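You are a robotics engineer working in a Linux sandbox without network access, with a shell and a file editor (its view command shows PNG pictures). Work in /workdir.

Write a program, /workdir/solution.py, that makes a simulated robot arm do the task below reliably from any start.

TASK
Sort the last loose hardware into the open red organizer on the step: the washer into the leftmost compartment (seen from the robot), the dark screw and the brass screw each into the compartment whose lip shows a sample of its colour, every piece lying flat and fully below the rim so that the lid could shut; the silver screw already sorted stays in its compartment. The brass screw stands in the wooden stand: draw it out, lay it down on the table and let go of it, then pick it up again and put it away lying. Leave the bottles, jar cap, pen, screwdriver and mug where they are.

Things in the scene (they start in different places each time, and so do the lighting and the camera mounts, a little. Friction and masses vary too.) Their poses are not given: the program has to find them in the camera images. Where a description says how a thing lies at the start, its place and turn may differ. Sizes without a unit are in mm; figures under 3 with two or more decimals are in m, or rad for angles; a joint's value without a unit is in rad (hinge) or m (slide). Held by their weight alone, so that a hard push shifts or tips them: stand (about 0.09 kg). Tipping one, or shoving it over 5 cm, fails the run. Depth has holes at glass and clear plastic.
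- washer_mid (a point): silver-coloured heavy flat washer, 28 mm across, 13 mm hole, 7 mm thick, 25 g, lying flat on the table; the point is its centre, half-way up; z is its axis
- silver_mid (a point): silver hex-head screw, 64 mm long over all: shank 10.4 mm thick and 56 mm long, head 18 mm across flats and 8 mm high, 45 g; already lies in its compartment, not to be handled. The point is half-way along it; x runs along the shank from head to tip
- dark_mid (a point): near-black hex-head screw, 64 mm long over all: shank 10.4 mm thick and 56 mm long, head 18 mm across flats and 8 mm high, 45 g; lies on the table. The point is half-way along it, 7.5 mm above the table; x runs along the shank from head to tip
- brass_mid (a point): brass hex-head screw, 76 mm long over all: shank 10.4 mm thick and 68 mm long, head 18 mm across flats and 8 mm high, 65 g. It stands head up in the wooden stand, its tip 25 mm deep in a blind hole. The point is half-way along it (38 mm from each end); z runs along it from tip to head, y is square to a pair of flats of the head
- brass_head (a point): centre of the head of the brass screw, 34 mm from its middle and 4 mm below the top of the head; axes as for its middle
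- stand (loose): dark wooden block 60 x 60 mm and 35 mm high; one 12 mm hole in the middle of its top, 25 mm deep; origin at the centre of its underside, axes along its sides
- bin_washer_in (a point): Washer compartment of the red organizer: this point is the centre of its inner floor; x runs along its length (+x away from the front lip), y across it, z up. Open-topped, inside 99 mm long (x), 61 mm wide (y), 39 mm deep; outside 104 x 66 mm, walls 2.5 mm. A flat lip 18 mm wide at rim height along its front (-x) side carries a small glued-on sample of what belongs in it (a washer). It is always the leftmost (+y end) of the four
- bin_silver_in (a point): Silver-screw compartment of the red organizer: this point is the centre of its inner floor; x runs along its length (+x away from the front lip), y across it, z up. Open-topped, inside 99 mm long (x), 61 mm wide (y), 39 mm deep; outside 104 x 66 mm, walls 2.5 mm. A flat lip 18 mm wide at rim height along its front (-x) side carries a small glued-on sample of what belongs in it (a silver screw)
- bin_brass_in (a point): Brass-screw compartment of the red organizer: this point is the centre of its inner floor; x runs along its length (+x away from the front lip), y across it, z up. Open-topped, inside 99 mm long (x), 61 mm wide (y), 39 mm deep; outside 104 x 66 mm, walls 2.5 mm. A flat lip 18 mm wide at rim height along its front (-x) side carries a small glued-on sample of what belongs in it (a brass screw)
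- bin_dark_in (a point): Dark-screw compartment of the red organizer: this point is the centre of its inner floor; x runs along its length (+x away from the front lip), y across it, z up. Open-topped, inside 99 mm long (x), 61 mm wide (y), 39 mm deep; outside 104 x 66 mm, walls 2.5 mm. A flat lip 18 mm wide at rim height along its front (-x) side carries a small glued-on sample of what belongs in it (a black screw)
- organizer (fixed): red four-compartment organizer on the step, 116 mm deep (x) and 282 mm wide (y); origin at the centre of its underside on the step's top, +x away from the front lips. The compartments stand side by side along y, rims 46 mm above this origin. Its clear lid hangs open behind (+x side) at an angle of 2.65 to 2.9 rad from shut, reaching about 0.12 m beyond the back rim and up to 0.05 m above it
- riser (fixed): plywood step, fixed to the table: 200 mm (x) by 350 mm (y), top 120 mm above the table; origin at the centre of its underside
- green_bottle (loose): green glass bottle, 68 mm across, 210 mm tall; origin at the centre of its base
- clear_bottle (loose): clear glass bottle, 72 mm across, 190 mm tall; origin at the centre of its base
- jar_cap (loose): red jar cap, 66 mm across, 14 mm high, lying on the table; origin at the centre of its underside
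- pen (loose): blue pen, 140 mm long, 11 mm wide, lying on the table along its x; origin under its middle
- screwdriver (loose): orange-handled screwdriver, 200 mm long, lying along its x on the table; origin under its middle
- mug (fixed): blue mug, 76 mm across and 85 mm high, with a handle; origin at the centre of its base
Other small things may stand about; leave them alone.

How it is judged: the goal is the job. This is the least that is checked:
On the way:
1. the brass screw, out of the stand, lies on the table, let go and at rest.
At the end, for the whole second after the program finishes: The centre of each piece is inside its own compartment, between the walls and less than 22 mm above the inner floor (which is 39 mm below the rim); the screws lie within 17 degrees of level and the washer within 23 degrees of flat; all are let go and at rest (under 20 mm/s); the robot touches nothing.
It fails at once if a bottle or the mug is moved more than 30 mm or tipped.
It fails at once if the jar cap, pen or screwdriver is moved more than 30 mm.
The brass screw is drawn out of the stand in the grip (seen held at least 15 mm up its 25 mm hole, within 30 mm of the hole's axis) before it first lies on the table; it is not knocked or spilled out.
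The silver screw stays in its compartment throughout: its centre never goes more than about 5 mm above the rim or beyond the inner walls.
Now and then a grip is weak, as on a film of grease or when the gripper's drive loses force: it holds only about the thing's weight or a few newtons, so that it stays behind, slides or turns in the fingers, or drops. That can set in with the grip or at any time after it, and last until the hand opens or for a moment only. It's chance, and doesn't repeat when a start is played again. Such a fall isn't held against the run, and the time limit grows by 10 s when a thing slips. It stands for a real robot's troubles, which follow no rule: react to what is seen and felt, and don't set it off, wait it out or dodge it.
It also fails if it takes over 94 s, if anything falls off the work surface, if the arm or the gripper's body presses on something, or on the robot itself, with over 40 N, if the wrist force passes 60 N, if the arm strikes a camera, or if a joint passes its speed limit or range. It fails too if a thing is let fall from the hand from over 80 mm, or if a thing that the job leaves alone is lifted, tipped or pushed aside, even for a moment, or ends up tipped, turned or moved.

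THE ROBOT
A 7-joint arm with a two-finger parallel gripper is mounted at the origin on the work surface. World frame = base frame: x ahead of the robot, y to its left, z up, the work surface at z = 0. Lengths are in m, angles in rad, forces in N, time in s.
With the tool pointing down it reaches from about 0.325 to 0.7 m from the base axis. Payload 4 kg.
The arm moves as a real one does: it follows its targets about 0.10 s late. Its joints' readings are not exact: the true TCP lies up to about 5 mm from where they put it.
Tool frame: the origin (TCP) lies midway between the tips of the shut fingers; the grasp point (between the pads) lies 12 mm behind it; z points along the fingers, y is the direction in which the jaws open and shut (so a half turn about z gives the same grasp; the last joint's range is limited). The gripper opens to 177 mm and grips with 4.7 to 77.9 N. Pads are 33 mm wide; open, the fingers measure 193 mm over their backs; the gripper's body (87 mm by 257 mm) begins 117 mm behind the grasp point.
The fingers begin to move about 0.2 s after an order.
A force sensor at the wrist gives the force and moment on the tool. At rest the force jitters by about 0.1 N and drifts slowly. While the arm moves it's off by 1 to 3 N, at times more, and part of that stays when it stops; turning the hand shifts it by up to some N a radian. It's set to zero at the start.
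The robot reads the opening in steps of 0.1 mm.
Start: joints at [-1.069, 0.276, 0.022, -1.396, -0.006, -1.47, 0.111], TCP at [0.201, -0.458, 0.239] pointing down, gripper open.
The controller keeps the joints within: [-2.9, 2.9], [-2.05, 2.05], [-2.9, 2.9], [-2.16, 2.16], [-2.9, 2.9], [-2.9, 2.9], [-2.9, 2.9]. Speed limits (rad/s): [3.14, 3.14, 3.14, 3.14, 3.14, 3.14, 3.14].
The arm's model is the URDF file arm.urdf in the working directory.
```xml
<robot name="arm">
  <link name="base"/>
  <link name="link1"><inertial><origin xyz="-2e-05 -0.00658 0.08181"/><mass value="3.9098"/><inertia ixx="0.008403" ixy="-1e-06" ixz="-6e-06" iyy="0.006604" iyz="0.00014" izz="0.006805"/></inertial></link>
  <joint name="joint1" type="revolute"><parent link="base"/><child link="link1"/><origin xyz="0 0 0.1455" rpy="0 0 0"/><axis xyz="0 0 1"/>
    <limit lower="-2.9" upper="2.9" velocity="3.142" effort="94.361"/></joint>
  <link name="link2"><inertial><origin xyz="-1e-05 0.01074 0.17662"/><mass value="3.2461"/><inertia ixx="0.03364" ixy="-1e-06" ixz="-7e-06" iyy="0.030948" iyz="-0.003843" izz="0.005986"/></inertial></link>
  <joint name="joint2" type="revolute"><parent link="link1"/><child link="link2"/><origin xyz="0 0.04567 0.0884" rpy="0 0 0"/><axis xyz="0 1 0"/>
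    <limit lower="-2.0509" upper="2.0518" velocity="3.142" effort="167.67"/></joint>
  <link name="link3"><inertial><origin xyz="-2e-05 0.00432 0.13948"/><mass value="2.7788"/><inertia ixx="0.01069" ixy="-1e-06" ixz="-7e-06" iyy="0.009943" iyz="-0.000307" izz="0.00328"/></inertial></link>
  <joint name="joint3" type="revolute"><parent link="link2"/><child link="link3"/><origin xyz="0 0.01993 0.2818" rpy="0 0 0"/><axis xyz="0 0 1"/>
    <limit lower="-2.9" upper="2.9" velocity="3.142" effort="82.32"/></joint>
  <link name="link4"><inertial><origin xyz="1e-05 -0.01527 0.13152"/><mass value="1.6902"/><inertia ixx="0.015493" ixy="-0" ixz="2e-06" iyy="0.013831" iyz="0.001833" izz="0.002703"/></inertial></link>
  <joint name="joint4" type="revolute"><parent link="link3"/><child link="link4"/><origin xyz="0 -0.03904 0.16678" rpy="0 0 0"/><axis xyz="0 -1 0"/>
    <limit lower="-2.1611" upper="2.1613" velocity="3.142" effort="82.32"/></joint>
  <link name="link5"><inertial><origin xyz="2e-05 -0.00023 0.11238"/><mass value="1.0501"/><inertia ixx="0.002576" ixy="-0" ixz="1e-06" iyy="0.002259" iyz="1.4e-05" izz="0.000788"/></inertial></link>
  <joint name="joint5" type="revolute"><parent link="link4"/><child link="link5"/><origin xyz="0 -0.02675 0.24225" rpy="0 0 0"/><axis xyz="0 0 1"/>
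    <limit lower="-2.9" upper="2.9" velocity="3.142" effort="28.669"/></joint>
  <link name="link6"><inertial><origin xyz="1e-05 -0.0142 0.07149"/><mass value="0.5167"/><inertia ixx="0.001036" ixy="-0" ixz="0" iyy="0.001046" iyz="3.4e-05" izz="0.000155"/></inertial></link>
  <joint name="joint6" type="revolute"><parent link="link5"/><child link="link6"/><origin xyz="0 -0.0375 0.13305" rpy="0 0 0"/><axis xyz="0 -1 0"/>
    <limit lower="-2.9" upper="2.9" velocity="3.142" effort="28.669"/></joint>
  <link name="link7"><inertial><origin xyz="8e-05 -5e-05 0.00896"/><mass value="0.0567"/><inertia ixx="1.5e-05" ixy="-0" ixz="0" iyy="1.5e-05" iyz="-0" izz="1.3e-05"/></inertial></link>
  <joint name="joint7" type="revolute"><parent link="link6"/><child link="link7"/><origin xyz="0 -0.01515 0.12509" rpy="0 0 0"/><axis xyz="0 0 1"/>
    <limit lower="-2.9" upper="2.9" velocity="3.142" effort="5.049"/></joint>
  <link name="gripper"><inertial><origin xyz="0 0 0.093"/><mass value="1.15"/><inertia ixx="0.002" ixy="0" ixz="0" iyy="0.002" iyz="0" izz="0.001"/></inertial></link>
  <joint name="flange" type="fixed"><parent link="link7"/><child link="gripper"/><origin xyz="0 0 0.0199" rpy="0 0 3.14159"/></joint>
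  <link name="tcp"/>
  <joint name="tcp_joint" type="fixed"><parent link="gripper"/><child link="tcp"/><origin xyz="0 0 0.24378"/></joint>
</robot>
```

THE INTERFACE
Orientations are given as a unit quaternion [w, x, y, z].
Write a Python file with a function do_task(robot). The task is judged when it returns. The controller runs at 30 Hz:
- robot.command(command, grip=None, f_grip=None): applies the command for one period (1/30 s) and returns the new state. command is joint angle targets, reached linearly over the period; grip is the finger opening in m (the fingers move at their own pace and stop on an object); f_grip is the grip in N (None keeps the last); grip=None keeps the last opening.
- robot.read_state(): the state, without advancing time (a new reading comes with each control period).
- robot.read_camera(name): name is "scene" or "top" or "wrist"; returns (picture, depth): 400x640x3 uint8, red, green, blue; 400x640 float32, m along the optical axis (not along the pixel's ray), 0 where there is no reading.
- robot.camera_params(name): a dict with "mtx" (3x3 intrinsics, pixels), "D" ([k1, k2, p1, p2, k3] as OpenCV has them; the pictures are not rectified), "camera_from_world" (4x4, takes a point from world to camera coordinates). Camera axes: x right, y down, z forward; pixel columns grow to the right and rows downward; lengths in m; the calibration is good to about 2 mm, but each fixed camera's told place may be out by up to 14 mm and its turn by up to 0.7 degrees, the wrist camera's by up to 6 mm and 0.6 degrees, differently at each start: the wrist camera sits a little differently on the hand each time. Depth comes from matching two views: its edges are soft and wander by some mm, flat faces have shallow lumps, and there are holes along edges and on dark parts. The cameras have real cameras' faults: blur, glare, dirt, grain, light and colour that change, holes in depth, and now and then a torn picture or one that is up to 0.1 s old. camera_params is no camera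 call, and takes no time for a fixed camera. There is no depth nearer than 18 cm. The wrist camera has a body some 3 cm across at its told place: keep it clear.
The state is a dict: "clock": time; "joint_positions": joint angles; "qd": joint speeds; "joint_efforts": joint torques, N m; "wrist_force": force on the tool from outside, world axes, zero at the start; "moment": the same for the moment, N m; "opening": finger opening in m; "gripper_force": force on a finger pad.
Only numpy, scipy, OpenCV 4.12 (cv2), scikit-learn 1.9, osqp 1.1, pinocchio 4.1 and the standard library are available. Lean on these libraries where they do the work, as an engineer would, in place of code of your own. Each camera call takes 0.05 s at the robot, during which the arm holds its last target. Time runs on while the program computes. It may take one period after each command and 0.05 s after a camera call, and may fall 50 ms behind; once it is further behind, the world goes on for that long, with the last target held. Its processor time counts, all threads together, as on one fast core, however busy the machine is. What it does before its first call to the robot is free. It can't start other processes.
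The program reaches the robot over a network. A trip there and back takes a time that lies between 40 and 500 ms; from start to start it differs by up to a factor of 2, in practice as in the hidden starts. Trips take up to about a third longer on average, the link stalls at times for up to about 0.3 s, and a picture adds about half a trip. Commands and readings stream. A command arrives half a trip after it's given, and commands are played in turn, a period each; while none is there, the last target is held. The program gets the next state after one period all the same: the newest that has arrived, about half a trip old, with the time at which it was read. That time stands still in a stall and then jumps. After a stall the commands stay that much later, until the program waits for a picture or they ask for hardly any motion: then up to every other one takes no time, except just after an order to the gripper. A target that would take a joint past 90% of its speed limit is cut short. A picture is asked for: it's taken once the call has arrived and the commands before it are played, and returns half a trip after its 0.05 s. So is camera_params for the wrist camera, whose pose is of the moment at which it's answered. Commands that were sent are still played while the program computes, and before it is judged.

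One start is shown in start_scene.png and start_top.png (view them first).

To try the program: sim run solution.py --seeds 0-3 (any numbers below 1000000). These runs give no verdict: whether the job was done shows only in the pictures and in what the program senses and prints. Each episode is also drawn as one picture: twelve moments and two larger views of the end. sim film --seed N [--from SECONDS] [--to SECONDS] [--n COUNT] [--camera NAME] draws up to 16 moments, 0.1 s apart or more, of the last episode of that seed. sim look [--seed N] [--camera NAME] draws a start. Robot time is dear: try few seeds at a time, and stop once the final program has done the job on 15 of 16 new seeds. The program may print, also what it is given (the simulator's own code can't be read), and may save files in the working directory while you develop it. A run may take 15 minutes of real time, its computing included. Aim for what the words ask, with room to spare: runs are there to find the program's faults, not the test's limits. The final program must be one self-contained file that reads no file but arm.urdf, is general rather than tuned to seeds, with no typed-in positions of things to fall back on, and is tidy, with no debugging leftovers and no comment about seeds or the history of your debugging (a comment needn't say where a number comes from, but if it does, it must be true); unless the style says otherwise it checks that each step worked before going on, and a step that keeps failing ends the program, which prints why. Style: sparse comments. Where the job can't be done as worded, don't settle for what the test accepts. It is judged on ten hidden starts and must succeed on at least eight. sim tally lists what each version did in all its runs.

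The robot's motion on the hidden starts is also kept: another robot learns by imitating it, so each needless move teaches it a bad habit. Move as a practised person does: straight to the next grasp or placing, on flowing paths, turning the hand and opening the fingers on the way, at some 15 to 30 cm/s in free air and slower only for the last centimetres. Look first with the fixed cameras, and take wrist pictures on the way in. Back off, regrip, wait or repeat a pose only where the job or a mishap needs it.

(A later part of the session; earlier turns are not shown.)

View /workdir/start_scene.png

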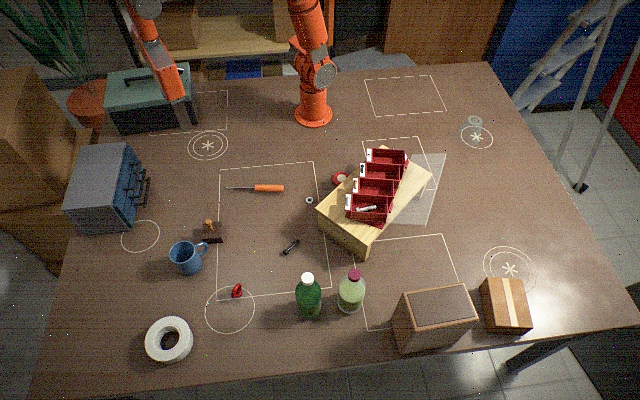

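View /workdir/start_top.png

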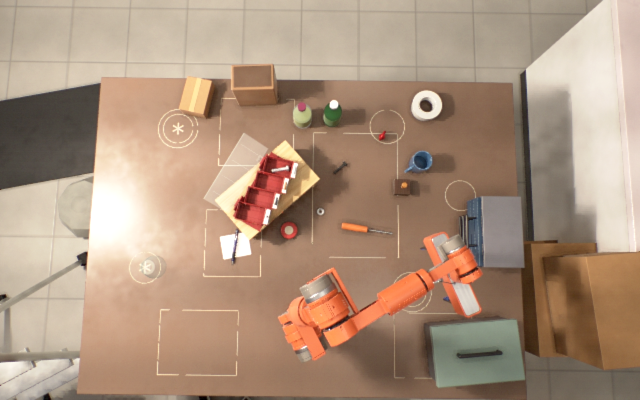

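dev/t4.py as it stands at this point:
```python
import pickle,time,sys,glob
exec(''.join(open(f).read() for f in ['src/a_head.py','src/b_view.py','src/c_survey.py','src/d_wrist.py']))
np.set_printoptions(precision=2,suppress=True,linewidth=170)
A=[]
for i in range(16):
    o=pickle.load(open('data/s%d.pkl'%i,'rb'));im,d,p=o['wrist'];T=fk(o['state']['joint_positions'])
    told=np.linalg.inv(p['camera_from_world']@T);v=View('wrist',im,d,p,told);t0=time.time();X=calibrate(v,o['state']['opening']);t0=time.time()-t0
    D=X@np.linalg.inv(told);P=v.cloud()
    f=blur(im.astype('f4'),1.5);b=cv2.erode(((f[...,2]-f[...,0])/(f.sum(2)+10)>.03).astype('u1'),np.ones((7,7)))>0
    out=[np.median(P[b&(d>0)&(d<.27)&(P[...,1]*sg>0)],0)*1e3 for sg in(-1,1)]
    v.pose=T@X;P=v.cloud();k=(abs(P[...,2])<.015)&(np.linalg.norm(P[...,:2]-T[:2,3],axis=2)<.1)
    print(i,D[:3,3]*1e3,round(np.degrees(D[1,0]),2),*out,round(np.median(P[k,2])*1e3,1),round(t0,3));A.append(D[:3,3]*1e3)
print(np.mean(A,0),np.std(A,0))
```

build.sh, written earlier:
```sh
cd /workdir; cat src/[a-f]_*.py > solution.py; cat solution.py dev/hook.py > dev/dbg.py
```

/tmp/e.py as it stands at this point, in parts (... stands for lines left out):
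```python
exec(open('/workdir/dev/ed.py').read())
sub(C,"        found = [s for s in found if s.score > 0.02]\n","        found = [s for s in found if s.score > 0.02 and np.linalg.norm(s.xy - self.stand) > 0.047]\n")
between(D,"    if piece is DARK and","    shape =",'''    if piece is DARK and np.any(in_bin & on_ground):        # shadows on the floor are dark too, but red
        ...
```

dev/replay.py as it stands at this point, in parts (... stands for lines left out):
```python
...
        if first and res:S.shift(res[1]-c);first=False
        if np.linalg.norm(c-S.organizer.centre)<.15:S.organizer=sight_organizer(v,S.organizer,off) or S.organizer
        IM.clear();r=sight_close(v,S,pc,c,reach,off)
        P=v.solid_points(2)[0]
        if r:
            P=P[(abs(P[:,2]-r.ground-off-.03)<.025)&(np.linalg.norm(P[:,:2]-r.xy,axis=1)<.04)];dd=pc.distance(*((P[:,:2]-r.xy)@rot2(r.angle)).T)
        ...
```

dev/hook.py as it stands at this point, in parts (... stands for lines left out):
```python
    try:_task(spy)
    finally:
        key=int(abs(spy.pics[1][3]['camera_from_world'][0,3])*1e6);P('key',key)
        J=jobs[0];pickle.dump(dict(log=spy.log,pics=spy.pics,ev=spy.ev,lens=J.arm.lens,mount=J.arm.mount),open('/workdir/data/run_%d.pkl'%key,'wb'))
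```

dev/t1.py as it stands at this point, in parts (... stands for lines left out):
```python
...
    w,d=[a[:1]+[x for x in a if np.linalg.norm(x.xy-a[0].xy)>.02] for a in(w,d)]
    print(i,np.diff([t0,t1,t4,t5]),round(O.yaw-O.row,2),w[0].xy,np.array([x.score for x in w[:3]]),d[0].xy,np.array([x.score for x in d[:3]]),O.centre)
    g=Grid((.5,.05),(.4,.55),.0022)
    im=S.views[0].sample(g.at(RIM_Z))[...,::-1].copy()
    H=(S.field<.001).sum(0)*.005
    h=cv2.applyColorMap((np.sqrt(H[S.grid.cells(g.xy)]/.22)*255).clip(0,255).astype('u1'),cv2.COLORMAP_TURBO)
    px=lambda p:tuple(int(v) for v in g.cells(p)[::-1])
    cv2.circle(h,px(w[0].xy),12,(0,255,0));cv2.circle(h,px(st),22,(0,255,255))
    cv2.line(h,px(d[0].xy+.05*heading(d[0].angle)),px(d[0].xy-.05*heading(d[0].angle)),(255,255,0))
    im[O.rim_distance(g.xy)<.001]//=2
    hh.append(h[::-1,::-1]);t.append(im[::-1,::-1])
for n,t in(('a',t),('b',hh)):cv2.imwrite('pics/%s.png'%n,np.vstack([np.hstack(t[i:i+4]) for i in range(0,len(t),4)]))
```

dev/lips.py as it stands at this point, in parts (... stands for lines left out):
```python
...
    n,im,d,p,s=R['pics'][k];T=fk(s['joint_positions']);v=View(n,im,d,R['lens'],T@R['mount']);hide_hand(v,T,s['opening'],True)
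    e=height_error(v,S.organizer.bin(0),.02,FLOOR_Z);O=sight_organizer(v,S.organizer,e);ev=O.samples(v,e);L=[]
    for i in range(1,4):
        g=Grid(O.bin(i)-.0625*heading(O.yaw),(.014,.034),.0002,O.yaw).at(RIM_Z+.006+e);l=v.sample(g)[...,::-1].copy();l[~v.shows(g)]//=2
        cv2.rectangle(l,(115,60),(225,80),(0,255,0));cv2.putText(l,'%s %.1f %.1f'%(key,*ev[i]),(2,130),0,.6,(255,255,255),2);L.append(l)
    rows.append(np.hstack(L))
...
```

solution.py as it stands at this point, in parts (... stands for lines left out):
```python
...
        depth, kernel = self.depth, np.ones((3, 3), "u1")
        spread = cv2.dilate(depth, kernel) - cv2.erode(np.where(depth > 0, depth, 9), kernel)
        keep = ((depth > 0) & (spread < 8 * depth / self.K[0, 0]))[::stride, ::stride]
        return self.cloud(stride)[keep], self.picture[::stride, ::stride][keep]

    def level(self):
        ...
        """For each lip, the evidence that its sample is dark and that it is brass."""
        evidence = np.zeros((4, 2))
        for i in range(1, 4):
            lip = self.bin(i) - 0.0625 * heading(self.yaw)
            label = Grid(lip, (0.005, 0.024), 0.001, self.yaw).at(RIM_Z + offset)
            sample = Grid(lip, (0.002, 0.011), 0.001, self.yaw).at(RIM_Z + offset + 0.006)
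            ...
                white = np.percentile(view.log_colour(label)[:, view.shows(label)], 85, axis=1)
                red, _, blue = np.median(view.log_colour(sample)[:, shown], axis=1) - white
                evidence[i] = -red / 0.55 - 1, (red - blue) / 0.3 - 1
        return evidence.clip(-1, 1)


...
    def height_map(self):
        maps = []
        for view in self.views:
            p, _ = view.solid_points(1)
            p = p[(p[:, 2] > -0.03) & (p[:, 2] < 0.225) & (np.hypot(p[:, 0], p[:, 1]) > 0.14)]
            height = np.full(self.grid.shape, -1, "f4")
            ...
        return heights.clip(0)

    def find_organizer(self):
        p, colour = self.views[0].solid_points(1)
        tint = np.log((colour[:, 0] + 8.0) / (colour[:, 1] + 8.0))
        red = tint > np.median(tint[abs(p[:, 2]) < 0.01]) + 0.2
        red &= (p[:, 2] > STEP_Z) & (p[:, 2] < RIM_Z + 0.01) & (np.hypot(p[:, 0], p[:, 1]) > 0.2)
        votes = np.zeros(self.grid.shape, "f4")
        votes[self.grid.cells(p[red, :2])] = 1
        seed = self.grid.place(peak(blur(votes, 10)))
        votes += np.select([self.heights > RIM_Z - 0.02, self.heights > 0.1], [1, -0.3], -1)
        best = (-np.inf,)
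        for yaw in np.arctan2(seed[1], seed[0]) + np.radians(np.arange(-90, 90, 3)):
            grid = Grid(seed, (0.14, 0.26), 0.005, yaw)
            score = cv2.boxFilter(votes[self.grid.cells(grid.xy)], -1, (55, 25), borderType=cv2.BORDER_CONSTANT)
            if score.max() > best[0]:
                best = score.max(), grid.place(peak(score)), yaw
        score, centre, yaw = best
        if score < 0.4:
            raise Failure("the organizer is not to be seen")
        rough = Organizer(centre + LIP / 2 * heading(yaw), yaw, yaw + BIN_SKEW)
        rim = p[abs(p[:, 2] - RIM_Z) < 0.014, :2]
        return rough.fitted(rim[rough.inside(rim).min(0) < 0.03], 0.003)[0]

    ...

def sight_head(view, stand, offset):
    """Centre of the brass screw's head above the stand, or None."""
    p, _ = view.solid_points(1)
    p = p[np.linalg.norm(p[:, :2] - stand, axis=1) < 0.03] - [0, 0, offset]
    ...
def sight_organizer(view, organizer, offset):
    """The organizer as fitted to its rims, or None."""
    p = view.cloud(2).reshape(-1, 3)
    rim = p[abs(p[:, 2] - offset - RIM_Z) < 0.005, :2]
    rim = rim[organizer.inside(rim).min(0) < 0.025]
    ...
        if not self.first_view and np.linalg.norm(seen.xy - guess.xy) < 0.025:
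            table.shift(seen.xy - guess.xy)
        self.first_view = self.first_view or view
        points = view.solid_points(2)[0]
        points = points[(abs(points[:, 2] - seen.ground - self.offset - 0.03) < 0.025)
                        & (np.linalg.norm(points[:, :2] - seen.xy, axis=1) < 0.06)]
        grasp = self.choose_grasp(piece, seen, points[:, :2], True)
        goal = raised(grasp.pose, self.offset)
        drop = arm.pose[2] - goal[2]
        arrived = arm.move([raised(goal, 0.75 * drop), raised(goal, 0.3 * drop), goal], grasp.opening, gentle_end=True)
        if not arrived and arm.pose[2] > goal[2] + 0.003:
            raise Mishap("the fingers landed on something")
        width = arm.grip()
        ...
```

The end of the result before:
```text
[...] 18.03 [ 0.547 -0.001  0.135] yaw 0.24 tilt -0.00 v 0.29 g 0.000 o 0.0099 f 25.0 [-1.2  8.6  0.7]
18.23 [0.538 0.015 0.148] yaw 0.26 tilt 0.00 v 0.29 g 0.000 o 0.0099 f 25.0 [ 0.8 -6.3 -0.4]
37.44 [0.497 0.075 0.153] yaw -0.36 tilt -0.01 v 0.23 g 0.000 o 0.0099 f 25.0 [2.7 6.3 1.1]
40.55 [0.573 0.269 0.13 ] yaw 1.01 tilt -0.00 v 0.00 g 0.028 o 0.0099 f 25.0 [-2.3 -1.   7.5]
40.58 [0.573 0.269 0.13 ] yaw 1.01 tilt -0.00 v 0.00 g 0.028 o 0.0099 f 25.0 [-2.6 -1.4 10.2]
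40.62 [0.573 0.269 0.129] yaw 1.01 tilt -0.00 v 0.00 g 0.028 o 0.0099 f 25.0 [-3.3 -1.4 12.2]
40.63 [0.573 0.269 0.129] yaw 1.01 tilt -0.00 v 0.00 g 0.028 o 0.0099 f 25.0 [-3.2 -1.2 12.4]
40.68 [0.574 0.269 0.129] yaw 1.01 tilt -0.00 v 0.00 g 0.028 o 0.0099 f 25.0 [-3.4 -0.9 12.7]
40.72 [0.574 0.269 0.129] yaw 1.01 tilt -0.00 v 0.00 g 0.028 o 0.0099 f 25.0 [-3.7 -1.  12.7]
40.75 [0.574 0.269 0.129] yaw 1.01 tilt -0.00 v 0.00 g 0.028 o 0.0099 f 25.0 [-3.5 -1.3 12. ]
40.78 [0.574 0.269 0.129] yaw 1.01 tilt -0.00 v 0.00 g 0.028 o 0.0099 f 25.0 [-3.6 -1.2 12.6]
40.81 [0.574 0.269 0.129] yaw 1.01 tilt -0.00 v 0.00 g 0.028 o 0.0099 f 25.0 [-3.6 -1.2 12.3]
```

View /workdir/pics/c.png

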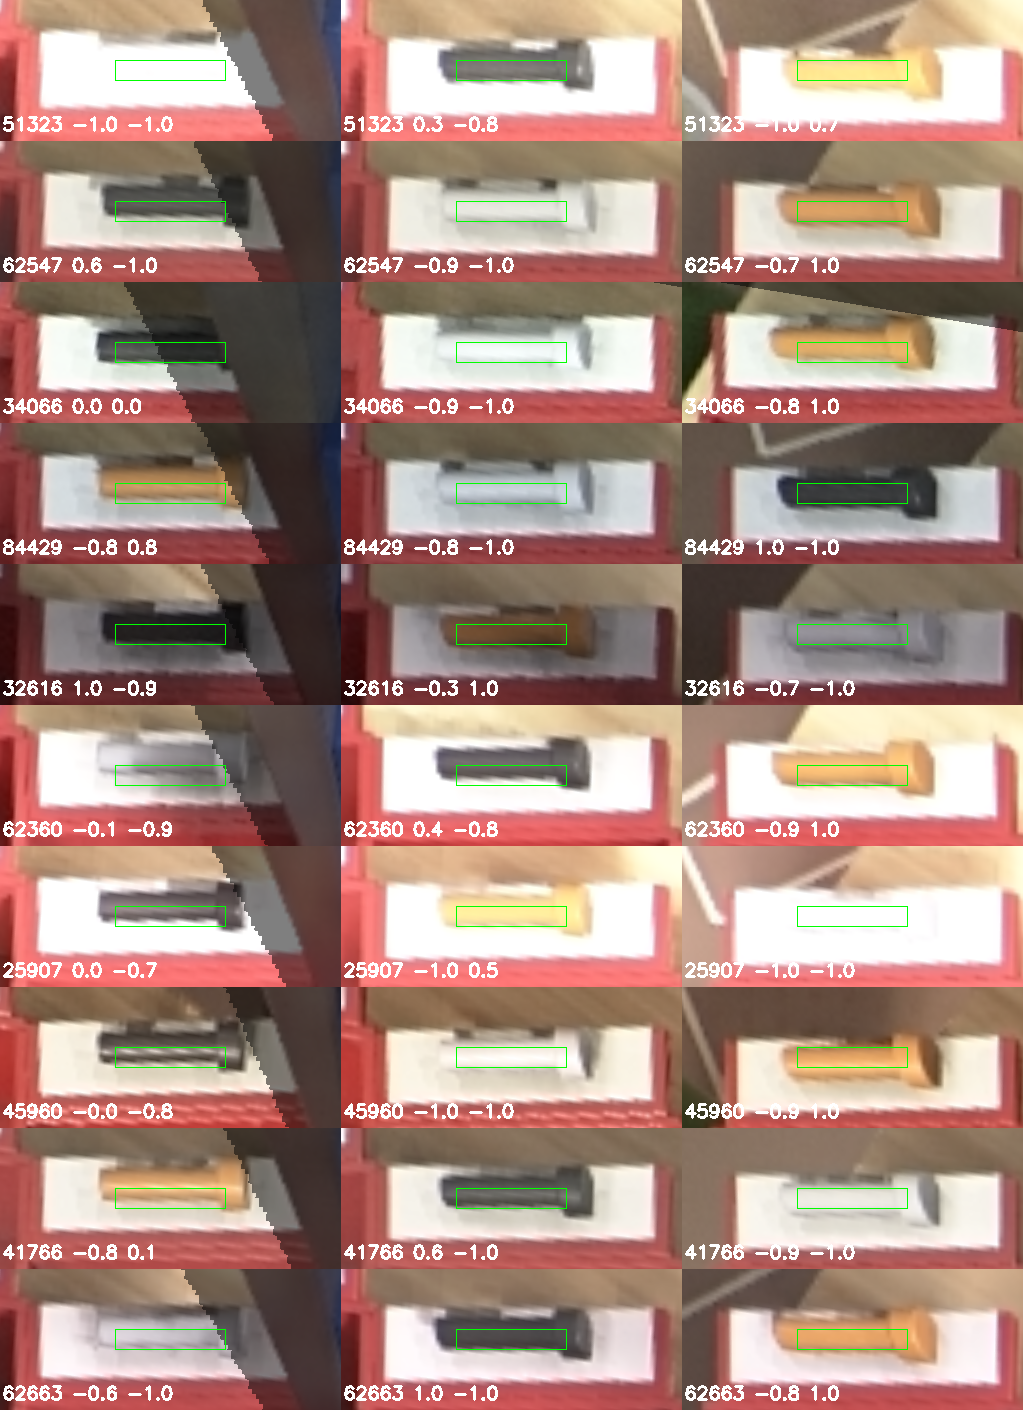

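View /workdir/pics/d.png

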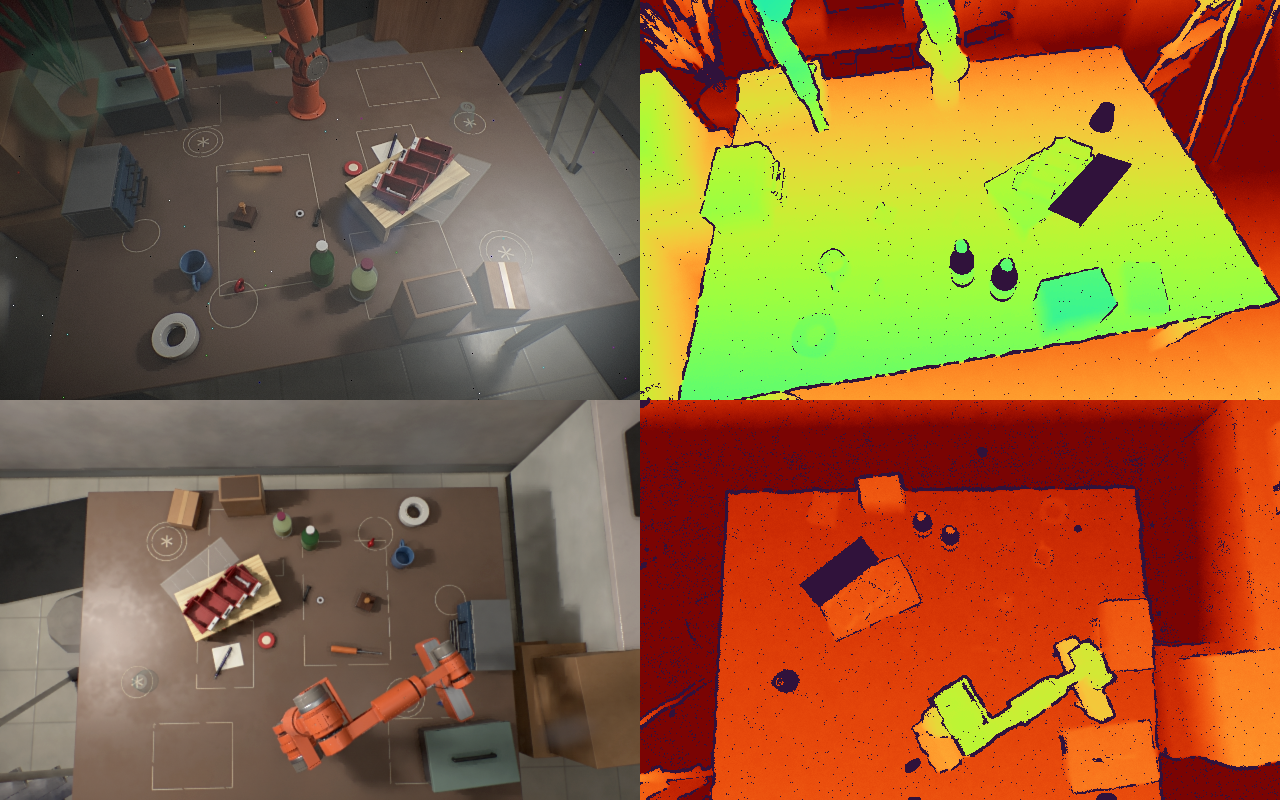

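```bash
cd /workdir; cat > /tmp/e.py <<'E'
exec(open('/workdir/dev/ed.py').read())
between(B,"            lip = self.bin(i)","        return evidence.clip",'''            grid = Grid(self.bin(i) - 0.064 * heading(self.yaw), (0.008, 0.011), 0.001, self.yaw)
            points = grid.at(RIM_Z + offset + 0.006)
            shown = view.shows(points).all(0)
            if shown.mean() > 0.25:
                red, _, blue = view.log_colour(points)[:, :, shown]
                sample, label = slice(5, 11), slice(12, 17)
                dark = red[label].max(0) - np.percentile(red[sample], 25, axis=0)
                brass = np.percentile((red - blue)[sample], 75, axis=0) - (red - blue)[label].min(0)
                evidence[i] = np.median(dark) / 0.55 - 1, np.median(brass) / 0.3 - 1
''')
between(C,"        p, colour = self.views[0]","        seed = self",'''        votes = np.zeros(self.grid.shape, "f4")
        for view in self.views:
            red, green, _ = view.log_colour(self.grid.at(RIM_Z - 0.015))
            votes += (blur(red - green - np.median(red - green), 1) > 0.15) / 2
        votes *= (self.heights > STEP_Z - 0.01) & (self.heights < RIM_Z + 0.015)
''')
sub(C,"        rim = p[abs(","        p = self.views[0].solid_points(1)\n        rim = p[abs(")
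sub(C,"if score < 0.4:","if score < 0.15:")
sub(C,"p, _ = view.solid_points(1)","p = view.solid_points(1)")
sub(D,"p, _ = view.solid_points(1)","p = view.solid_points(1)")
sub(F,"view.solid_points(2)[0]","view.solid_points(2)")
sub('/workdir/dev/replay.py',"solid_points(2)[0]","solid_points(2)")
sub(B,"return self.cloud(stride)[keep], self.picture[::stride, ::stride][keep]","return self.cloud(stride)[keep]")
sub(F,"        arrived = arm.move([raised(goal, 0.75 * drop), raised(goal, 0.3 * drop), goal], grasp.opening, gentle_end=True)\n",
"""        cramped = seen.ground == FLOOR_Z or grasp.opening < piece.width + 0.015
        arrived = arm.move([raised(goal, 0.75 * drop), raised(goal, 0.3 * drop), goal], grasp.opening,
                           gentle_end=True, speed=0.04 if cramped else SPEED)
""")
sub('/workdir/dev/hook.py',"J=jobs[0];pickle.dump(dict(log=spy.log,pics=spy.pics,ev=spy.ev,lens=J.arm.lens,mount=J.arm.mount)","J=jobs[0].arm if jobs else None;pickle.dump(dict(log=spy.log,pics=spy.pics,ev=spy.ev,lens=J and J.lens,mount=J and J.mount)")
sub('/workdir/dev/t1.py',"np.hstack(t[i:i+4]) for i in range(0,len(t),4)]))","np.hstack([cv2.resize(x,None,fx=.8,fy=.8,interpolation=cv2.INTER_AREA) for x in t[i:i+4]]) for i in range(0,len(t),4)]))")
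sub('/workdir/dev/t1.py',"im=S.views[0].sample(g.at(RIM_Z))","im=S.views[1].sample(g.at(0))")
sub('/workdir/dev/t1.py',"    im[O.rim_distance(g.xy)<.001]//=2\n","""    cv2.circle(im,px(w[0].xy),14,(0,255,0));cv2.circle(im,px(st),26,(0,255,255));cv2.circle(im,px(d[0].xy),22,(255,255,0))
    h[O.rim_distance(g.xy)<.0015]=0
""")
E
python /tmp/e.py; sh dev/build.sh;export OMP_NUM_THREADS=1; sed -i 's/-.0625\*heading/-.064*heading/' dev/lips.py; python dev/lips.py 51323 62547 34066 84429 32616 62360 25907 45960 41766 62663;  python dev/t1.py 0 16 | cut -d']' -f2-; python dev/t1.py 16 40| cut -d']' -f2-; sed -i 's/^    print(i,D/    print(i,D/; s/range(16)/range(40)/' dev/t4.py; python dev/t4.py | awk '{printf "%s | ", $(NF-1)}'
```

View /workdir/pics/a.png

View /workdir/pics/b.png

View /workdir/pics/c.png

```text
 0.31 [ 0.498 -0.019] [1.024] [ 0.571 -0.223] [ 0.381  0.161 -0.097] [0.474 0.3  ]
 0.31 [ 0.516 -0.135] [1.133] [ 0.426 -0.173] [ 0.583 -0.44  -0.443] [0.585 0.23 ]
 0.3 [ 0.462 -0.14 ] [0.734] [ 0.379 -0.322] [ 0.39   0.036 -0.521] [0.52  0.085]
 0.3 [ 0.481 -0.199] [1.206] [ 0.378 -0.234] [ 0.568  0.101 -0.615] [0.573 0.233]
 0.34 [ 0.499 -0.079] [1.177] [ 0.47  -0.195] [ 0.595 -0.142 -0.328] [0.548 0.265]
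 0.3 [ 0.457 -0.075] [1.104] [ 0.434 -0.226] [ 0.344  0.025 -0.875] [0.608 0.207]
 0.3 [ 0.433 -0.18 ] [1.18] [ 0.578 -0.274] [ 0.468  0.142 -0.412] [0.522 0.111]
 0.31 [ 0.49  -0.077] [1.225] [ 0.606 -0.122] [0.581 0.15  0.042] [0.564 0.238]
 0.31 [ 0.508 -0.249] [1.178 0.04 ] [ 0.43  -0.075] [ 0.495  0.111 -0.011] [0.544 0.222]
 0.3 [ 0.414 -0.102] [1.136] [ 0.529 -0.135] [ 0.544  0.122 -0.623] [0.551 0.283]
 0.31 [ 0.52  -0.091] [1.253] [ 0.57  -0.145] [ 0.458 -0.076 -0.443] [0.571 0.211]
 0.3 [ 0.563 -0.113] [0.3] [ 0.452 -0.053] [ 0.202 -0.005] [0.523 0.17 ]
 0.31 [ 0.427 -0.104] [1.03] [ 0.581 -0.272] [ 0.398 -0.339 -0.345] [0.593 0.139]
 0.3 [ 0.456 -0.092] [1.155] [ 0.462 -0.002] [ 0.519  0.031 -0.807] [0.563 0.361]
 0.31 [ 0.485 -0.023] [0.749] [ 0.459 -0.21 ] [ 0.731 -0.774] [0.553 0.208]
 0.32 [ 0.599 -0.225] [1.146] [ 0.509 -0.171] [0.57  0.096] [0.599 0.238]
 0.31 [ 0.506 -0.099] [1.124] [ 0.535 -0.047] [ 0.329  0.104 -0.212] [0.508 0.276]
 0.3 [ 0.46  -0.022] [1.068] [ 0.396 -0.224] [ 0.45  -0.528 -0.53 ] [0.582 0.179]
 0.3 [ 0.456 -0.054] [0.995] [ 0.414 -0.111] [ 0.531 -0.074] [0.578 0.163]
 0.31 [ 0.62  -0.097] [0.892] [ 0.501 -0.067] [0.484] [0.492 0.331]
 0.31 [ 0.459 -0.011] [0.897] [ 0.534 -0.084] [ 0.497 -0.527 -0.531] [0.513 0.332]
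 0.34 [ 0.555 -0.103] [1.128] [ 0.462 -0.037] [ 0.589  0.033 -0.375] [0.534 0.26 ]
 0.34 [ 0.51  -0.192] [0.903] [ 0.641 -0.255] [ 0.537  0.196 -0.545] [0.511 0.136]
 0.33 [ 0.375 -0.197] [1.209] [ 0.456 -0.123] [0.292 0.184 0.176] [0.618 0.159]
 0.3 [ 0.491 -0.013] [0.942] [ 0.552 -0.205] [0.568 0.076 0.011] [0.568 0.212]
 0.3 [ 0.46  -0.212] [1.253] [ 0.554 -0.113] [0.361 0.053] [0.567 0.145]
 0.31 [ 0.507 -0.134] [1.165] [ 0.469 -0.196] [0.463 0.076 0.047] [0.593 0.152]
 0.32 [ 0.549 -0.141] [1.139] [ 0.628 -0.234] [ 0.678  0.05  -0.313] [0.527 0.222]
 0.32 [ 0.429 -0.173] [1.179 0.016] [ 0.507 -0.143] [0.762] [0.553 0.292]
 0.31 [0.458 0.005] [0.764] [ 0.495 -0.175] [0.489 0.035 0.022] [0.533 0.201]
 0.31 [ 0.421 -0.257] [1.259] [ 0.485 -0.103] [ 0.503  0.079 -0.4  ] [0.61  0.228]
 0.34 [ 0.493 -0.268] [1.143] [ 0.498 -0.158] [ 0.634  0.155 -0.292] [0.601 0.195]
 0.3 [ 0.531 -0.119] [1.268] [ 0.47  -0.167] [ 0.557 -0.223 -0.418] [0.556 0.312]
 0.3 [ 0.472 -0.191] [1.303] [ 0.442 -0.266] [0.393 0.071 0.034] [0.574 0.162]
 0.33 [ 0.418 -0.111] [1.289] [ 0.536 -0.081] [ 0.534 -0.076] [0.533 0.297]
 0.33 [ 0.588 -0.143] [1.2] [ 0.516 -0.037] [ 0.619  0.012 -0.539] [0.589 0.266]
 0.32 [ 0.459 -0.15 ] [0.833] [ 0.449 -0.321] [ 0.49   0.122 -0.689] [0.516 0.147]
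 0.31 [ 0.52  -0.208] [1.039] [ 0.538 -0.138] [ 0.356  0.051 -0.036] [0.551 0.17 ]
 0.3 [ 0.476 -0.166] [1.231] [ 0.597 -0.203] [ 0.414 -0.369 -0.425] [0.57  0.247]
 0.32 [ 0.425 -0.165] [1.22] [ 0.549 -0.094] [ 0.688 -0.782 -0.792] [0.564 0.3  ]
-3.3 | -3.4 | -3.1 | -2.6 | -3.6 | -2.1 | -3.4 | -2.6 | -3.4 | -1.4 | -3.4 | -3.9 | -1.4 | -3.4 | -1.8 | -1.6 | -1.8 | -5.5 | -4.3 | -1.7 | -3.0 | -2.6 | -1.7 | -0.2 | -3.4 | -2.4 | -2.9 | -3.0 | -1.9 | -2.0 | -2.5 | -2.5 | -4.8 | -2.5 | -1.8 | -3.1 | -3.5 | -4.6 | -3.0 | -2.9 | 2.41 | 
numpy/_core/fromnumeric.py:3860: RuntimeWarning: Mean of empty slice.
  return _methods._mean(a, axis=axis, dtype=dtype,
numpy/_core/_methods.py:136: RuntimeWarning: invalid value encountered in divide
  ret = um.true_divide(
```

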